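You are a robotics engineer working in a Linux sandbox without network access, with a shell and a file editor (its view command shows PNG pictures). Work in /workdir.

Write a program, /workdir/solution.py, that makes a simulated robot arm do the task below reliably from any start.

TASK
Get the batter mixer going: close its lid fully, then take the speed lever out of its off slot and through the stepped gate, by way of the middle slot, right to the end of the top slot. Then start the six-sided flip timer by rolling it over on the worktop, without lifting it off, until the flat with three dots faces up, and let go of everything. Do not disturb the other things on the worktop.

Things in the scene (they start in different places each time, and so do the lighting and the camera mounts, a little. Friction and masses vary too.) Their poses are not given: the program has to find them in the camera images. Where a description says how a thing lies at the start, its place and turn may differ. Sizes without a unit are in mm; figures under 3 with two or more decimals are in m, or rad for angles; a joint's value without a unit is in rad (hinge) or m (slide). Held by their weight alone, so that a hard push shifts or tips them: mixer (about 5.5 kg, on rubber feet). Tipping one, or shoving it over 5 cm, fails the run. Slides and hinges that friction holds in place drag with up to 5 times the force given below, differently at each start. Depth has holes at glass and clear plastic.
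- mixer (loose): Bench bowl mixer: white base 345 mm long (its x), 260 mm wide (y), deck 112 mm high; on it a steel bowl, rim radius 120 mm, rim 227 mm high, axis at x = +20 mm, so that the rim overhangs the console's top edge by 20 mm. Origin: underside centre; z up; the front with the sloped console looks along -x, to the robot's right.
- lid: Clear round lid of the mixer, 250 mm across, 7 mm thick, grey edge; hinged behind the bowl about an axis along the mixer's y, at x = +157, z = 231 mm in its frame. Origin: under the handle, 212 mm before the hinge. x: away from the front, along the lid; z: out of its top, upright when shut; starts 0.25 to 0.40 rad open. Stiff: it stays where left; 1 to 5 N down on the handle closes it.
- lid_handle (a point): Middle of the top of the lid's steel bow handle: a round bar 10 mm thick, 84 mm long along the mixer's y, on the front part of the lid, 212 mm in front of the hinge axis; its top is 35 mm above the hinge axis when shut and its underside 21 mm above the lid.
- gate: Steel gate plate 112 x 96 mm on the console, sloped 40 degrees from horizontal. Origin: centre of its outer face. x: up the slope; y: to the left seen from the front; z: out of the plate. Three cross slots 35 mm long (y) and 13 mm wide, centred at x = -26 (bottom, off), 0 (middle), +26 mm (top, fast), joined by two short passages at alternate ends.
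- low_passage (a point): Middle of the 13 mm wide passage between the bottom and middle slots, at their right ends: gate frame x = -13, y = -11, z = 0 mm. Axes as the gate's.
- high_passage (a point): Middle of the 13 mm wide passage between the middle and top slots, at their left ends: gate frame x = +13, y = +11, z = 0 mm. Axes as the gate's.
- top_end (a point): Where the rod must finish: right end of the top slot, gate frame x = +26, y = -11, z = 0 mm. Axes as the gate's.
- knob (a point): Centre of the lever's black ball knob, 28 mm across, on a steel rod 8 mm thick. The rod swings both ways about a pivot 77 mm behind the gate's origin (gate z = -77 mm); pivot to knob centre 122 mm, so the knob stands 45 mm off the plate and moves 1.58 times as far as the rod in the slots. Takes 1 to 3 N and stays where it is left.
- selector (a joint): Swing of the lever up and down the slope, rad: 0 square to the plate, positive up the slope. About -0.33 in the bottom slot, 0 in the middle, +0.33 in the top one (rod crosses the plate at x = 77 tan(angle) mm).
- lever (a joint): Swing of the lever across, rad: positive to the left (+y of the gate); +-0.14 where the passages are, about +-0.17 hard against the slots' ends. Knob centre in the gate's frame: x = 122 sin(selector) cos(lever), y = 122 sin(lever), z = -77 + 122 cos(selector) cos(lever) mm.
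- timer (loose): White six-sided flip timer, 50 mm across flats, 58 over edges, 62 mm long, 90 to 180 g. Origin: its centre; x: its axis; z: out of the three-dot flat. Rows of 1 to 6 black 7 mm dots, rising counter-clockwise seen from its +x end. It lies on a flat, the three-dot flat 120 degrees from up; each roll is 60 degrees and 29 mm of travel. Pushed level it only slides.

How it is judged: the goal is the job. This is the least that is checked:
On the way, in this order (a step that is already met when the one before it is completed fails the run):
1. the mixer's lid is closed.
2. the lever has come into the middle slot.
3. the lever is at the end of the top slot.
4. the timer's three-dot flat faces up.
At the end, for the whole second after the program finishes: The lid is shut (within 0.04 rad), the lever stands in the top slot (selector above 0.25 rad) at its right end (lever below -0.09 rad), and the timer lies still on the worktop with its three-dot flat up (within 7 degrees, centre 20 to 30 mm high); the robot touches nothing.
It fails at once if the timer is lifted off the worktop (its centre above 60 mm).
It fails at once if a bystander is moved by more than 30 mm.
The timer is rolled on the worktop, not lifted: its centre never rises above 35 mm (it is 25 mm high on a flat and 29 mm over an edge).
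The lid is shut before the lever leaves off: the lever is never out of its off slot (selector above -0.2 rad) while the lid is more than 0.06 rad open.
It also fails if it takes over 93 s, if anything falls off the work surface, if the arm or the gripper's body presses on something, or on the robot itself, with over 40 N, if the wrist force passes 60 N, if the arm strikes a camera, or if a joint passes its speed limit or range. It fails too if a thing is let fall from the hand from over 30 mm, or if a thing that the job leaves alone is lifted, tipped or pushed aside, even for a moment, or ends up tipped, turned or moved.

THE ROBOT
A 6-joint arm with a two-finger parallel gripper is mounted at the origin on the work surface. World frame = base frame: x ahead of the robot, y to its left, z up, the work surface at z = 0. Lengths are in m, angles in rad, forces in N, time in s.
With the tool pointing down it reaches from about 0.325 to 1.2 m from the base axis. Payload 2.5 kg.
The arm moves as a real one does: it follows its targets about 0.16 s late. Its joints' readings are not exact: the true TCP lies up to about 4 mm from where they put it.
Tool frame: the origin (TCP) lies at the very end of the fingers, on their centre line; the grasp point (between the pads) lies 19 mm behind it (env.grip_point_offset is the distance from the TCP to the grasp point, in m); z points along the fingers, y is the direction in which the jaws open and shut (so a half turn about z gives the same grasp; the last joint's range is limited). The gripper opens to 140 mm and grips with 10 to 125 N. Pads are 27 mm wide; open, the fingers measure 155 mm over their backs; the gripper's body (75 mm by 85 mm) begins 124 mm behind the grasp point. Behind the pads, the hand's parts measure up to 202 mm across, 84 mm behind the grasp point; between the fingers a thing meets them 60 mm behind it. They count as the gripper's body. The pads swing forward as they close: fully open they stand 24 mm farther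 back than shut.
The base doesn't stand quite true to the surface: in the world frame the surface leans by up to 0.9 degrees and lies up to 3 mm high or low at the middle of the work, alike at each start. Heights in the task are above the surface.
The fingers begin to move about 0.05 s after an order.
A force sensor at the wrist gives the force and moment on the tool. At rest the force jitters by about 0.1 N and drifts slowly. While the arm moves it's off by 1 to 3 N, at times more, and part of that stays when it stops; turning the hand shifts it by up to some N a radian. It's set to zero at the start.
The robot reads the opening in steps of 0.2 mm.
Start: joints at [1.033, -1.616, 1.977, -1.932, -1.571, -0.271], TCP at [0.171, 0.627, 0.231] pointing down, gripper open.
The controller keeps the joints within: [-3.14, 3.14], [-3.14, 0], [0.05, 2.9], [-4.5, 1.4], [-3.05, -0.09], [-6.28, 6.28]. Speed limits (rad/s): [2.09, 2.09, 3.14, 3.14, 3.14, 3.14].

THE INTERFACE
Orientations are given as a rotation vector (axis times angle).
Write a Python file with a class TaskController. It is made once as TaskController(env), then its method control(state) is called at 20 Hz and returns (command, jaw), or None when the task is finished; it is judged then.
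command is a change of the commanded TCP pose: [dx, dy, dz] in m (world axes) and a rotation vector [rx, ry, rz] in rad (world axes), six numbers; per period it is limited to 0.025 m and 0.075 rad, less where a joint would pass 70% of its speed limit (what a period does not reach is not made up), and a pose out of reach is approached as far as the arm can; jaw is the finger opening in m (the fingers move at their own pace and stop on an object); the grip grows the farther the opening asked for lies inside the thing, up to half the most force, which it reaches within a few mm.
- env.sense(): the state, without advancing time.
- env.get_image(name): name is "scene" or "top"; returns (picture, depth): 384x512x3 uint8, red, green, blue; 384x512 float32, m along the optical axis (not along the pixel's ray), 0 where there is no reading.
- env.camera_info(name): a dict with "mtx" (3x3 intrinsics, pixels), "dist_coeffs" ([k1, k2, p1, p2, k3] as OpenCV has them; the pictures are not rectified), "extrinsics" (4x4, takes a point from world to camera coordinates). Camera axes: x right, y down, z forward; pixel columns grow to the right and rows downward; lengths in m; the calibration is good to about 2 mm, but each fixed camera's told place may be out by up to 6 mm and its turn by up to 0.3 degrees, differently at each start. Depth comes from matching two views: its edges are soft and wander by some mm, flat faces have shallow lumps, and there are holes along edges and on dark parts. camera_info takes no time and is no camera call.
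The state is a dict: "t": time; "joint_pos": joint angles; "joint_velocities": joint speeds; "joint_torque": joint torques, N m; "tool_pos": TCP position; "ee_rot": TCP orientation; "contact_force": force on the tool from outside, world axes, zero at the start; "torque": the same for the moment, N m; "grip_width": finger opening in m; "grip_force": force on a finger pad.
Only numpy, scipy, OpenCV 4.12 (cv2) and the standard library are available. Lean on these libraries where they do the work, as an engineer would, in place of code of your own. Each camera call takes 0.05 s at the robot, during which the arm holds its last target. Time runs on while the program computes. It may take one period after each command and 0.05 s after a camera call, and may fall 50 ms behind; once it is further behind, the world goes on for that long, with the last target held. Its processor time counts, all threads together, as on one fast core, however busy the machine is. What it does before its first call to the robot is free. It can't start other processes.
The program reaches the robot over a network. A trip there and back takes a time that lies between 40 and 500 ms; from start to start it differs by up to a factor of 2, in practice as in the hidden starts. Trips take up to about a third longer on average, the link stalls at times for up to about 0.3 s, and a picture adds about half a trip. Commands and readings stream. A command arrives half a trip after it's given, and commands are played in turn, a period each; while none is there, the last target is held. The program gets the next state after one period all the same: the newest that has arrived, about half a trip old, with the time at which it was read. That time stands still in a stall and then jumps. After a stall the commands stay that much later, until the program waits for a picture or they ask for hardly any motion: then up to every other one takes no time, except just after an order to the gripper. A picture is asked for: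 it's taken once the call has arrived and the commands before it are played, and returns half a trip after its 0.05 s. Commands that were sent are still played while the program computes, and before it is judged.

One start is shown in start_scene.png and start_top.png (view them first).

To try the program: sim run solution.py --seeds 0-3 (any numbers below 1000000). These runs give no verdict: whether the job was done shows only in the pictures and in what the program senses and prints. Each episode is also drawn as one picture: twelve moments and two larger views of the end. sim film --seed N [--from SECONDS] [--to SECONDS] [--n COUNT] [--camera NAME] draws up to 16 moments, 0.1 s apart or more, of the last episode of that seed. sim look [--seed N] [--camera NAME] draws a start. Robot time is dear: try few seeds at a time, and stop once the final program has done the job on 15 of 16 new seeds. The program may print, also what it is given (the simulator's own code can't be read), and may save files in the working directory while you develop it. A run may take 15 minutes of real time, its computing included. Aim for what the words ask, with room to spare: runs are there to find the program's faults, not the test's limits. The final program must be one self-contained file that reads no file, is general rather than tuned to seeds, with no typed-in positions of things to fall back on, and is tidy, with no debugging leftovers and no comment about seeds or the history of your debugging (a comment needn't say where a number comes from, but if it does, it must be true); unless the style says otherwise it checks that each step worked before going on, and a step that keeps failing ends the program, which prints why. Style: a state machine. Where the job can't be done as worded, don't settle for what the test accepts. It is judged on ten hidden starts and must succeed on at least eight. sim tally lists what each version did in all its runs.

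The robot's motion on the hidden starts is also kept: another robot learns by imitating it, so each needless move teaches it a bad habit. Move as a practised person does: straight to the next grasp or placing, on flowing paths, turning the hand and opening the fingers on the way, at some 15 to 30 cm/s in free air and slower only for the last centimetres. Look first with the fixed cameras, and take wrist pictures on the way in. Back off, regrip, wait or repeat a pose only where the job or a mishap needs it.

View /workdir/start_scene.png

View /workdir/start_top.png

```bash
cd /workdir; ls -la; sim --help; sim run --help; sim film --help; sim look --help; nproc; python3 -c "import numpy, scipy, cv2; print(numpy.__version__, scipy.__version__, cv2.__version__)"; pip list 2>/dev/null
```

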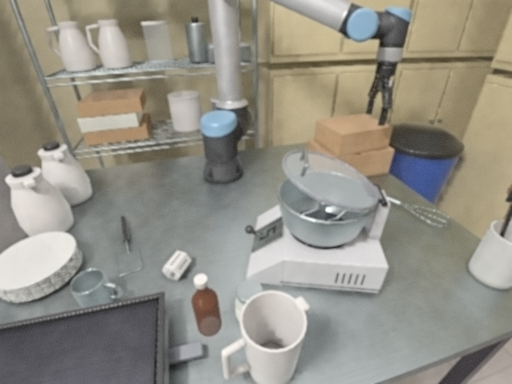

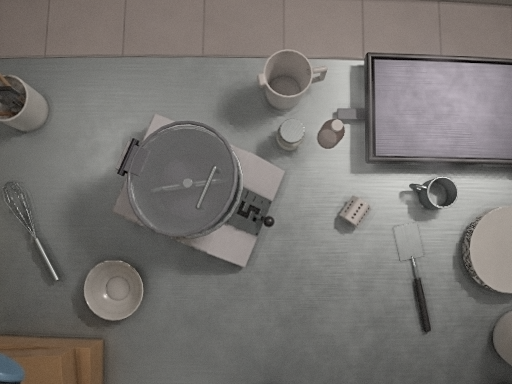

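```text
total 520
drwxr-xr-x  3 agent agent   4096 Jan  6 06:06 .
drwxr-xr-x 23 root  root    4096 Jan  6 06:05 ..
drwxr-xr-x  2 agent agent   4096 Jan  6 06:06 pics
-rw-r--r--  1 agent agent 261230 Jan  1  1970 start_scene.png
-rw-r--r--  1 agent agent 254659 Jan  1  1970 start_top.png
usage: sim [-h] {run,look,film,tally} ...

positional arguments:
  {run,look,film,tally}

options:
  -h, --help            show this help message and exit
usage: sim run [-h] [--seeds SEEDS] [--film] program

positional arguments:
  program

options:
  -h, --help     show this help message and exit
  --seeds SEEDS
  --film
usage: sim film [-h] [--seed SEED] [--from START] [--to STOP] [--n N]
                [--camera CAMERA]

options:
  -h, --help       show this help message and exit
  --seed SEED
  --from START
  --to STOP
  --n N
  --camera CAMERA
usage: sim look [-h] [--seed SEED] [--camera CAMERA]

options:
  -h, --help       show this help message and exit
  --seed SEED
  --camera CAMERA
4
2.3.5 1.16.1 4.12.0
```

```bash
cd /workdir; mkdir -p data; cat > grab.py <<'E'
import numpy as np, pickle, os, time
class TaskController:
    def __init__(s, env):
        s.env=env
    def control(s, st):
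        e=s.env
        d={'st':st,'off':e.grip_point_offset}
        for n in ('scene','top'):
            d[n]=[]
            for k in range(2):
                d[n].append(e.get_image(n)); print(n,e.sense()['t'])
            d[n+'_info']=e.camera_info(n)
        print(st, [a for a in dir(e) if not a.startswith('_')])
        print(d['top_info'],d['scene_info'],d['off'])
        k=len(os.listdir('/workdir/data'))
        pickle.dump(d,open('/workdir/data/%d.pkl'%time.time_ns(),'wb'))
        return None
E
time sim run grab.py --seeds 0-0; ls data pics; sim tally
```

```text
seed 0: ran (1.81 s)
  peaks (forces smoothed over 0.04 s; joint_speed as a share of its limit): {'wrist_N': 0.03, 'joint_speed': 0.0}
  printed:
    scene 0.1
    scene 0.225
    top 0.3583
    top 0.4833
    {'t': 0.0, 'joint_pos': array([ 1.03299497, -1.61630257,  1.97740939, -1.93189815, -1.57080025,
           -0.27101287]), 'joint_velocities': array([ 0.00092448, -0.00055042, -0.00216135, -0.00119958, -0.00158332,
           -0.00022077]), 'joint_torque': array([ 2.01591035e-01, -4.10364653e+01, -4.45213862e+01, -4.24100640e+00,
           -4.39056537e-03,  4.29784722e-03]), 'tool_pos': array([0.17137824, 0.62700872, 0.23120886]), 'ee_rot': array([ 2.49715167e+00,  1.90625376e+00, -4.99050858e-06]), 'contact_force': array([0., 0., 0.]), 'torque': array([-4.85477710e-05, -6.83082648e-04,  4.13203798e-04]), 'grip_force': 0.0, 'grip_width': 0.139941} ['PlanningError', 'camera_info', 'get_image', 'grip_point_offset', 'sense']
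    {'mtx': array([[566.36754927,   0.        , 261.17148181],
           [  0.        , 566.36754927, 199.14822155],
           [  0.        ,   0.        ,   1.        ]]), 'dist_coeffs': array([-0.14789687,  0.        ,  0.        ,  0.        ,  0.        ]), 'extrinsics': array([[-7.35033790e-03, -9.99970999e-01, -1.99342647e-03,
             2.22945169e-02],
           [-9.96381951e-01,  7.49271952e-03, -8.46573550e-02,
             5.72917546e-01],
           [ 8.46698360e-02,  1.36395399e-03, -9.96408128e-01,
             1.38003738e+00],
           [ 0.00000000e+00,  0.00000000e+00,  0.00000000e+00,
             1.00000000e+00]])} {'mtx': array([[268.03268621,   0.        , 254.08553355],
           [  0.        , 268.03268621, 196.68159891],
           [  0.        ,   0.        ,   1.        ]]), 'dist_coeffs': array([-0.04352211,  0.        ,  0.        ,  0.        ,  0.        ]), 'extrinsics': array([[ 0.27951937,  0.96009121,  0.00968477, -0.1844614 ],
           [ 0.55412591, -0.15307346, -0.81823774, -0.13312291],
           [-0.78410038,  0.23407988, -0.57479841,  1.24808642],
           [ 0.        ,  0.        ,  0.        ,  1.        ]])} 0.0188
1 run
data:
1799215599972788304.pkl

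pics:
version 1, grab.py: 1 runs, on seeds 0; peak wrist force 0 N, highest fall 0 mm, largest shift of a thing to be left alone 0 mm
The program as it stands hasn't run.

real	0m14.466s
user	0m0.061s
sys	0m0.033s
```

```bash
cd /workdir; sim look --seed 1; sim look --seed 2 --camera top; ls pics; sed -i 's/print(.*//' grab.py; sed -i 's/d\[n\].append(e.get_image(n)); /d[n].append(e.get_image(n))/' grab.py; cat grab.py
```

```text
picture: /workdir/pics/look_1.png
picture: /workdir/pics/look_2.png
look_1.png
look_2.png
import numpy as np, pickle, os, time
class TaskController:
    def __init__(s, env):
        s.env=env
    def control(s, st):
        e=s.env
        d={'st':st,'off':e.grip_point_offset}
        for n in ('scene','top'):
            d[n]=[]
            for k in range(2):
                d[n].append(e.get_image(n))
            d[n+'_info']=e.camera_info(n)
        
        
        k=len(os.listdir('/workdir/data'))
        pickle.dump(d,open('/workdir/data/%d.pkl'%time.time_ns(),'wb'))
        return None
```

View /workdir/pics/look_1.png

View /workdir/pics/look_2.png

```bash
cd /workdir; time sim run grab.py --seeds 1-11 | tail -20; ls data
```

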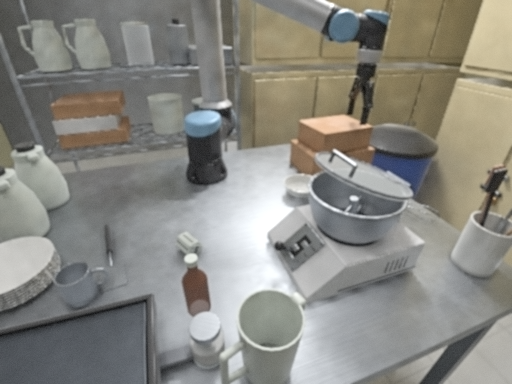

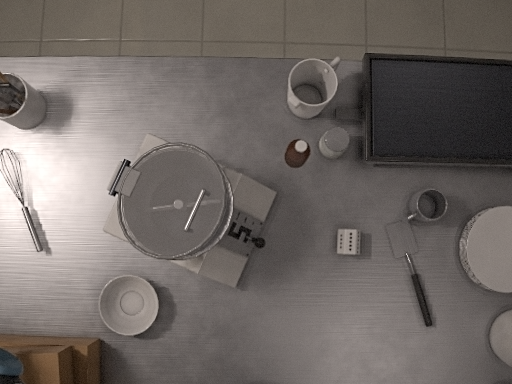

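```text
  peaks (forces smoothed over 0.04 s; joint_speed as a share of its limit): {'wrist_N': 0.03, 'joint_speed': 0.0}
seed 3: ran (1.81 s)
  peaks (forces smoothed over 0.04 s; joint_speed as a share of its limit): {'wrist_N': 0.03, 'joint_speed': 0.0}
seed 4: ran (1.93 s)
  peaks (forces smoothed over 0.04 s; joint_speed as a share of its limit): {'wrist_N': 0.03, 'joint_speed': 0.0}
seed 5: ran (2.12 s)
  peaks (forces smoothed over 0.04 s; joint_speed as a share of its limit): {'wrist_N': 0.03, 'joint_speed': 0.0}
seed 6: ran (1.82 s)
  peaks (forces smoothed over 0.04 s; joint_speed as a share of its limit): {'wrist_N': 0.03, 'joint_speed': 0.0}
seed 7: ran (1.77 s)
  peaks (forces smoothed over 0.04 s; joint_speed as a share of its limit): {'wrist_N': 0.03, 'joint_speed': 0.0}
seed 8: ran (1.79 s)
  peaks (forces smoothed over 0.04 s; joint_speed as a share of its limit): {'wrist_N': 0.03, 'joint_speed': 0.0}
seed 9: ran (1.76 s)
  peaks (forces smoothed over 0.04 s; joint_speed as a share of its limit): {'wrist_N': 0.03, 'joint_speed': 0.0}
seed 10: ran (1.85 s)
  peaks (forces smoothed over 0.04 s; joint_speed as a share of its limit): {'wrist_N': 0.03, 'joint_speed': 0.0}
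seed 11: ran (1.92 s)
  peaks (forces smoothed over 0.04 s; joint_speed as a share of its limit): {'wrist_N': 0.03, 'joint_speed': 0.0}
11 run
1799215599972788304.pkl
1799215648309936890.pkl
1799215648442701767.pkl
1799215651131871371.pkl
1799215651174447938.pkl
1799215663866538347.pkl
1799215664157088683.pkl
1799215666248341661.pkl
1799215667302241717.pkl
1799215677563006478.pkl
1799215677595453217.pkl
1799215680045240731.pkl

real	0m45.390s
user	0m0.061s
sys	0m0.031s
```

```bash
cd /workdir; cat > common.py <<'E'
import numpy as np, pickle, glob, cv2
D=[pickle.load(open(f,'rb')) for f in sorted(glob.glob('/workdir/data/*.pkl'))]
def cloud(dep,info):
    h,w=dep.shape
    uv=np.stack(np.meshgrid(np.arange(w),np.arange(h)),-1).reshape(-1,1,2).astype(np.float64)
    n=cv2.undistortPointsIter(uv,info['mtx'],info['dist_coeffs'],None,None,(3,30,1e-9)).reshape(h,w,2)
    P=np.dstack([n,np.ones((h,w))])*dep[...,None]
    T=np.linalg.inv(info['extrinsics'])
    W=P@T[:3,:3].T+T[:3,3]
    W[dep==0]=np.nan
    return W
def save(n,im): cv2.imwrite('/workdir/pics/'+n+'.png',im[...,::-1] if im.ndim==3 else im)
def grid(L,c):
    L=list(L)
    while len(L)%c: L.append(np.zeros_like(L[0]))
    return np.vstack([np.hstack(L[i:i+c]) for i in range(0,len(L),c)])
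def cmap(z,a,b):
    im=cv2.applyColorMap((np.clip((np.nan_to_num(z,nan=a)-a)/(b-a),0,1)*255).astype(np.uint8),cv2.COLORMAP_TURBO)[...,::-1].copy()
    im[np.isnan(z)]=0
    return im
E
python3 -c "
from common import *
save('tops',grid([d['top'][0][0] for d in D],3))
save('scenes',grid([d['scene'][0][0] for d in D],3))
L=[]
for i in (0,1):
  d=D[i]
  for n in ('top','scene'):
    W=cloud(d[n][0][1],d[n+'_info'])
    L.append(cv2.resize(cmap(W[...,2],-0.02,0.36),None,fx=2,fy=2,interpolation=0))
    print(np.linalg.inv(d[n+'_info']['extrinsics'])[:3,3], np.std(d[n][0][0].astype(float)-d[n][1][0]), np.median(np.abs(d[n][0][1]-d[n][1][1])))
save('dep',grid(L,2))
"
```

View /workdir/pics/tops.png

View /workdir/pics/scenes.png

View /workdir/pics/dep.png

```text
[0.45416104 0.01611885 1.42362659] 2.6932682192543806 0.0034973621
[ 1.10395242 -0.13542974  0.61025836] 2.910273310788176 0.0021053553
[0.4365891  0.02661134 1.44467113] 2.7749623974851594 0.003661275
[ 1.1068661  -0.15669743  0.57181157] 2.5104207181281373 0.0020779967
```

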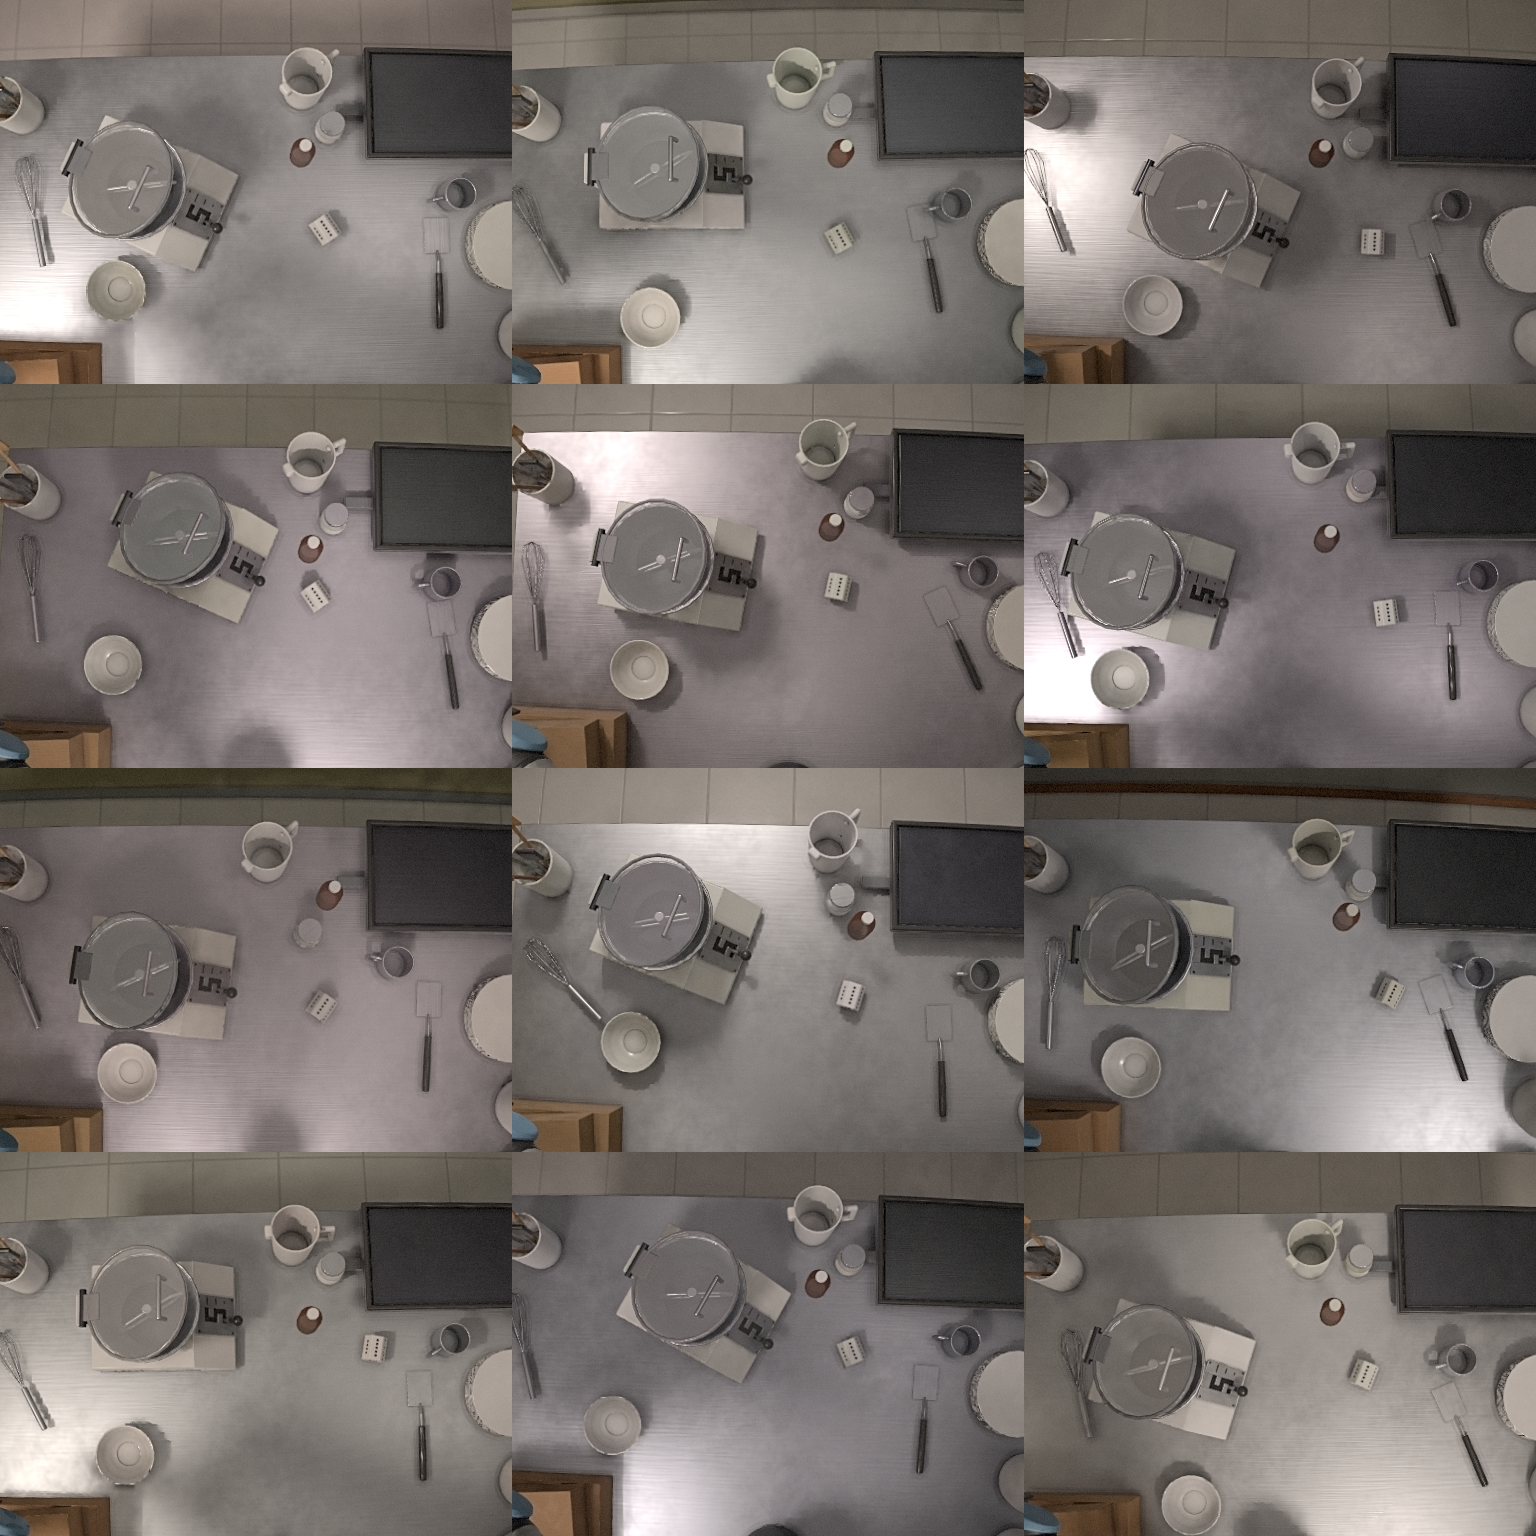

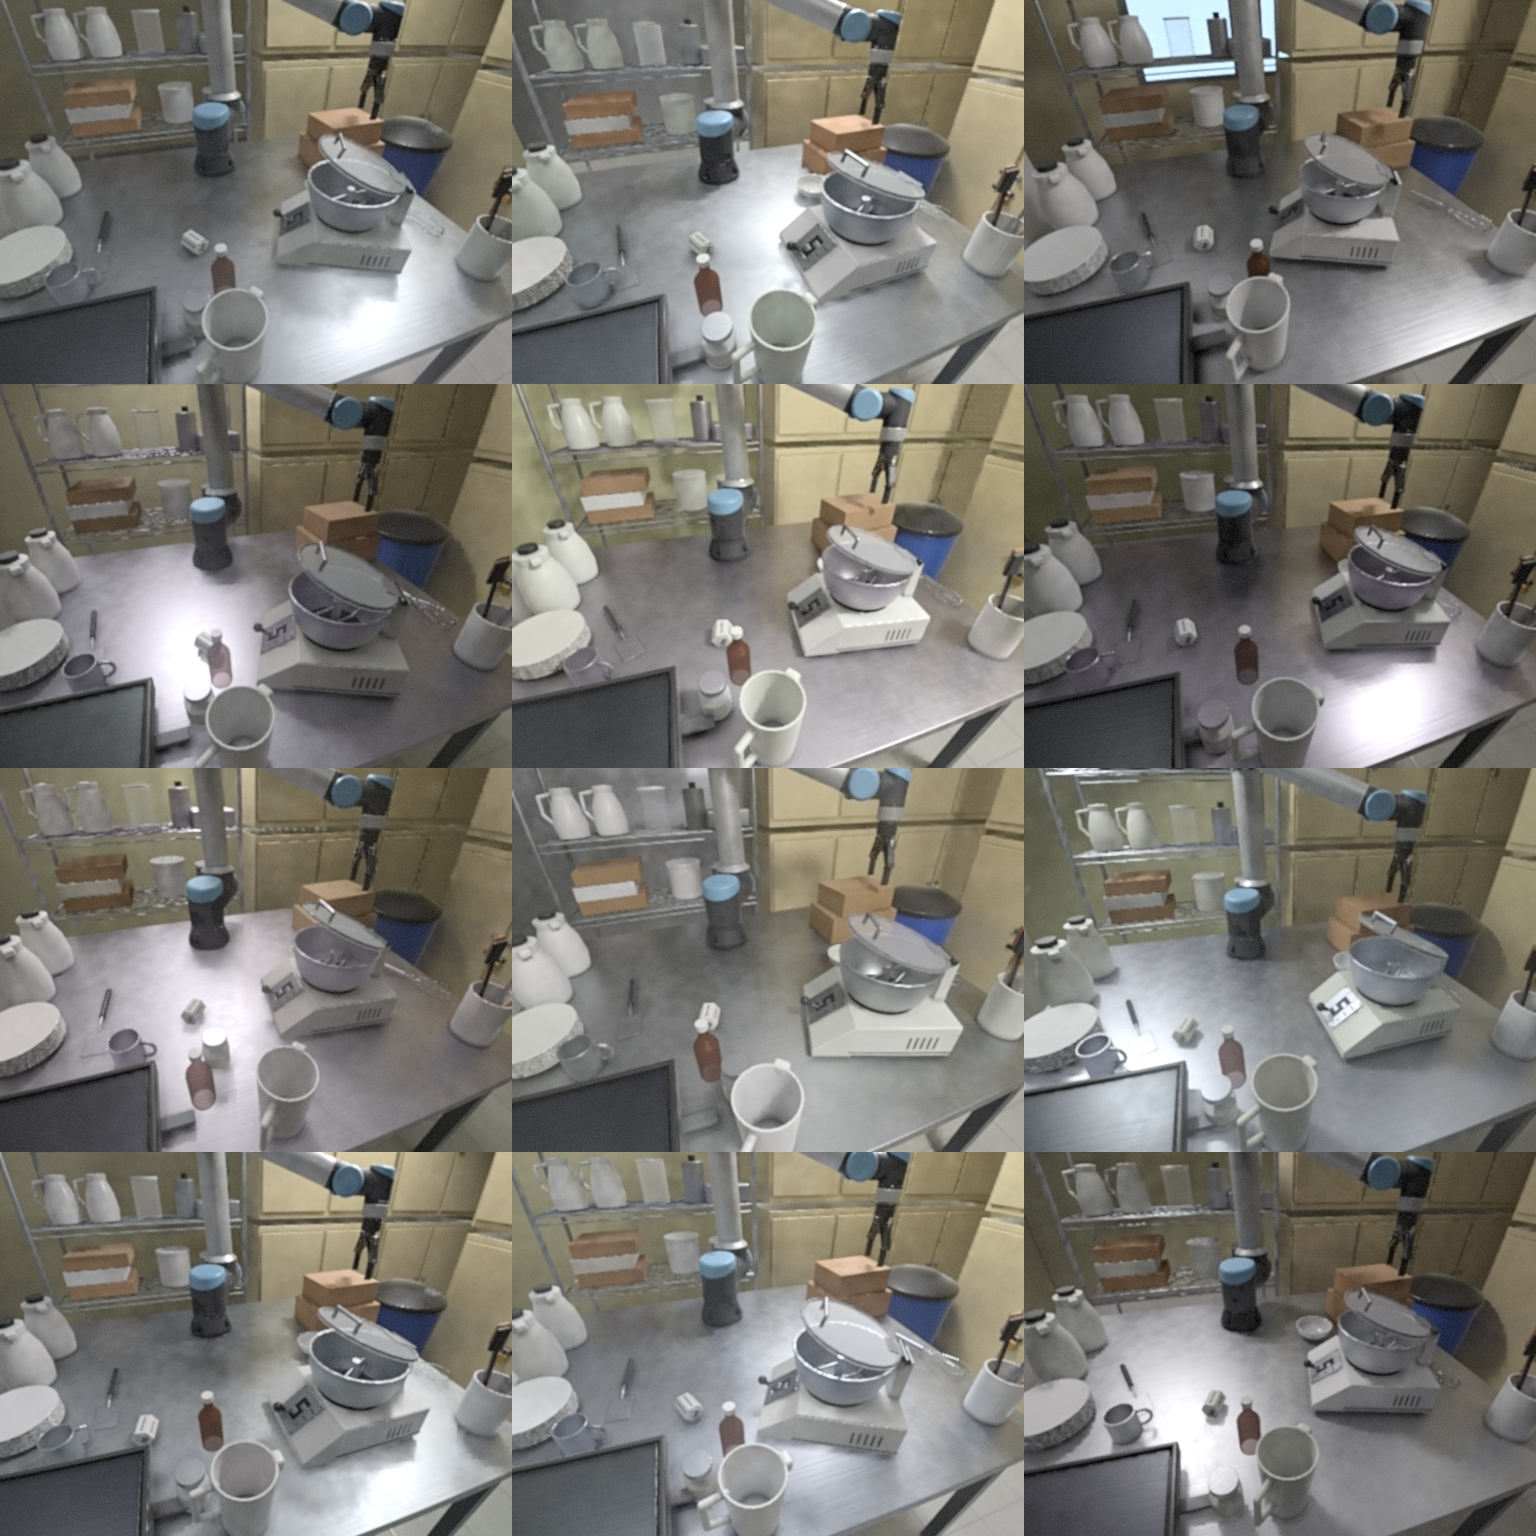

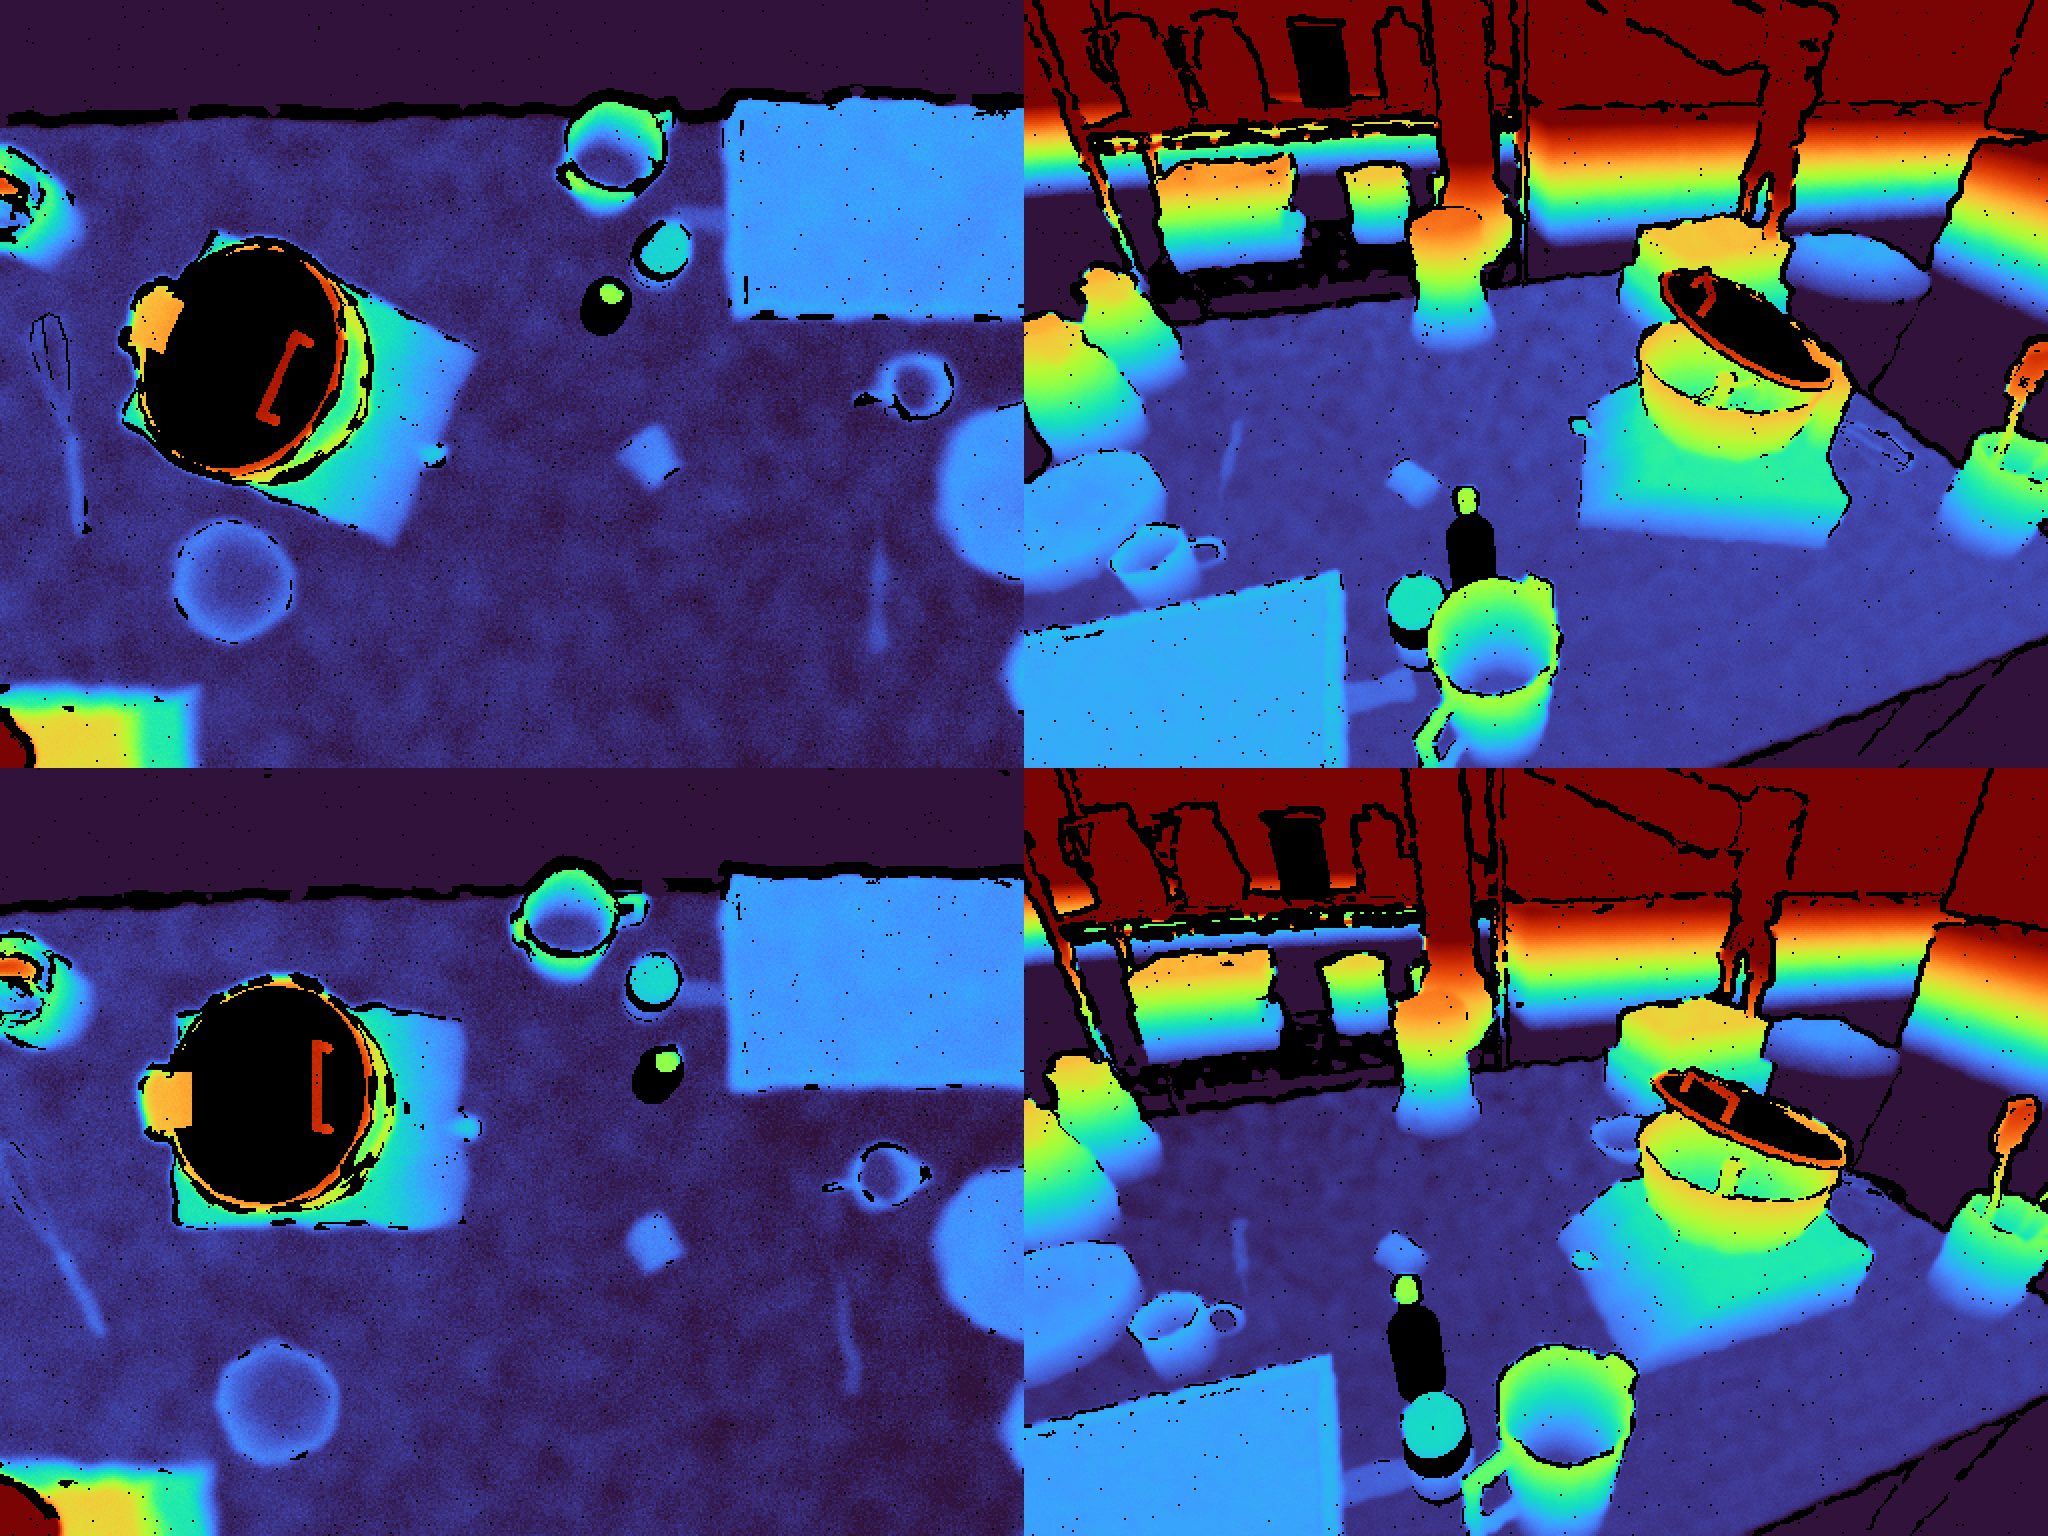

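```bash
cd /workdir; python3 -c "
from common import *
tp=[(324,228),(327,238),(349,242),(315,212),(326,203),(361,228),(321,237),(338,227),(365,224),(375,196),(338,199),(340,222)]
gp=[(203,215),(218,175),(248,232),(245,187),(226,189),(186,210),(215,220),(220,177),(196,189),(221,159),(243,179),(203,232)]
L=[];G=[]
for d,p,g in zip(D,tp,gp):
  im=((d['top'][0][0].astype(float)+d['top'][1][0])/2).astype(np.uint8)
  L.append(cv2.resize(im[p[1]-24:p[1]+24,p[0]-24:p[0]+24],None,fx=8,fy=8,interpolation=cv2.INTER_CUBIC))
  G.append(cv2.resize(im[g[1]-40:g[1]+40,g[0]-40:g[0]+40],None,fx=6,fy=6,interpolation=cv2.INTER_CUBIC))
save('a',grid(L,4));save('b',grid(G,4))
"
```

View /workdir/pics/a.png

View /workdir/pics/b.png

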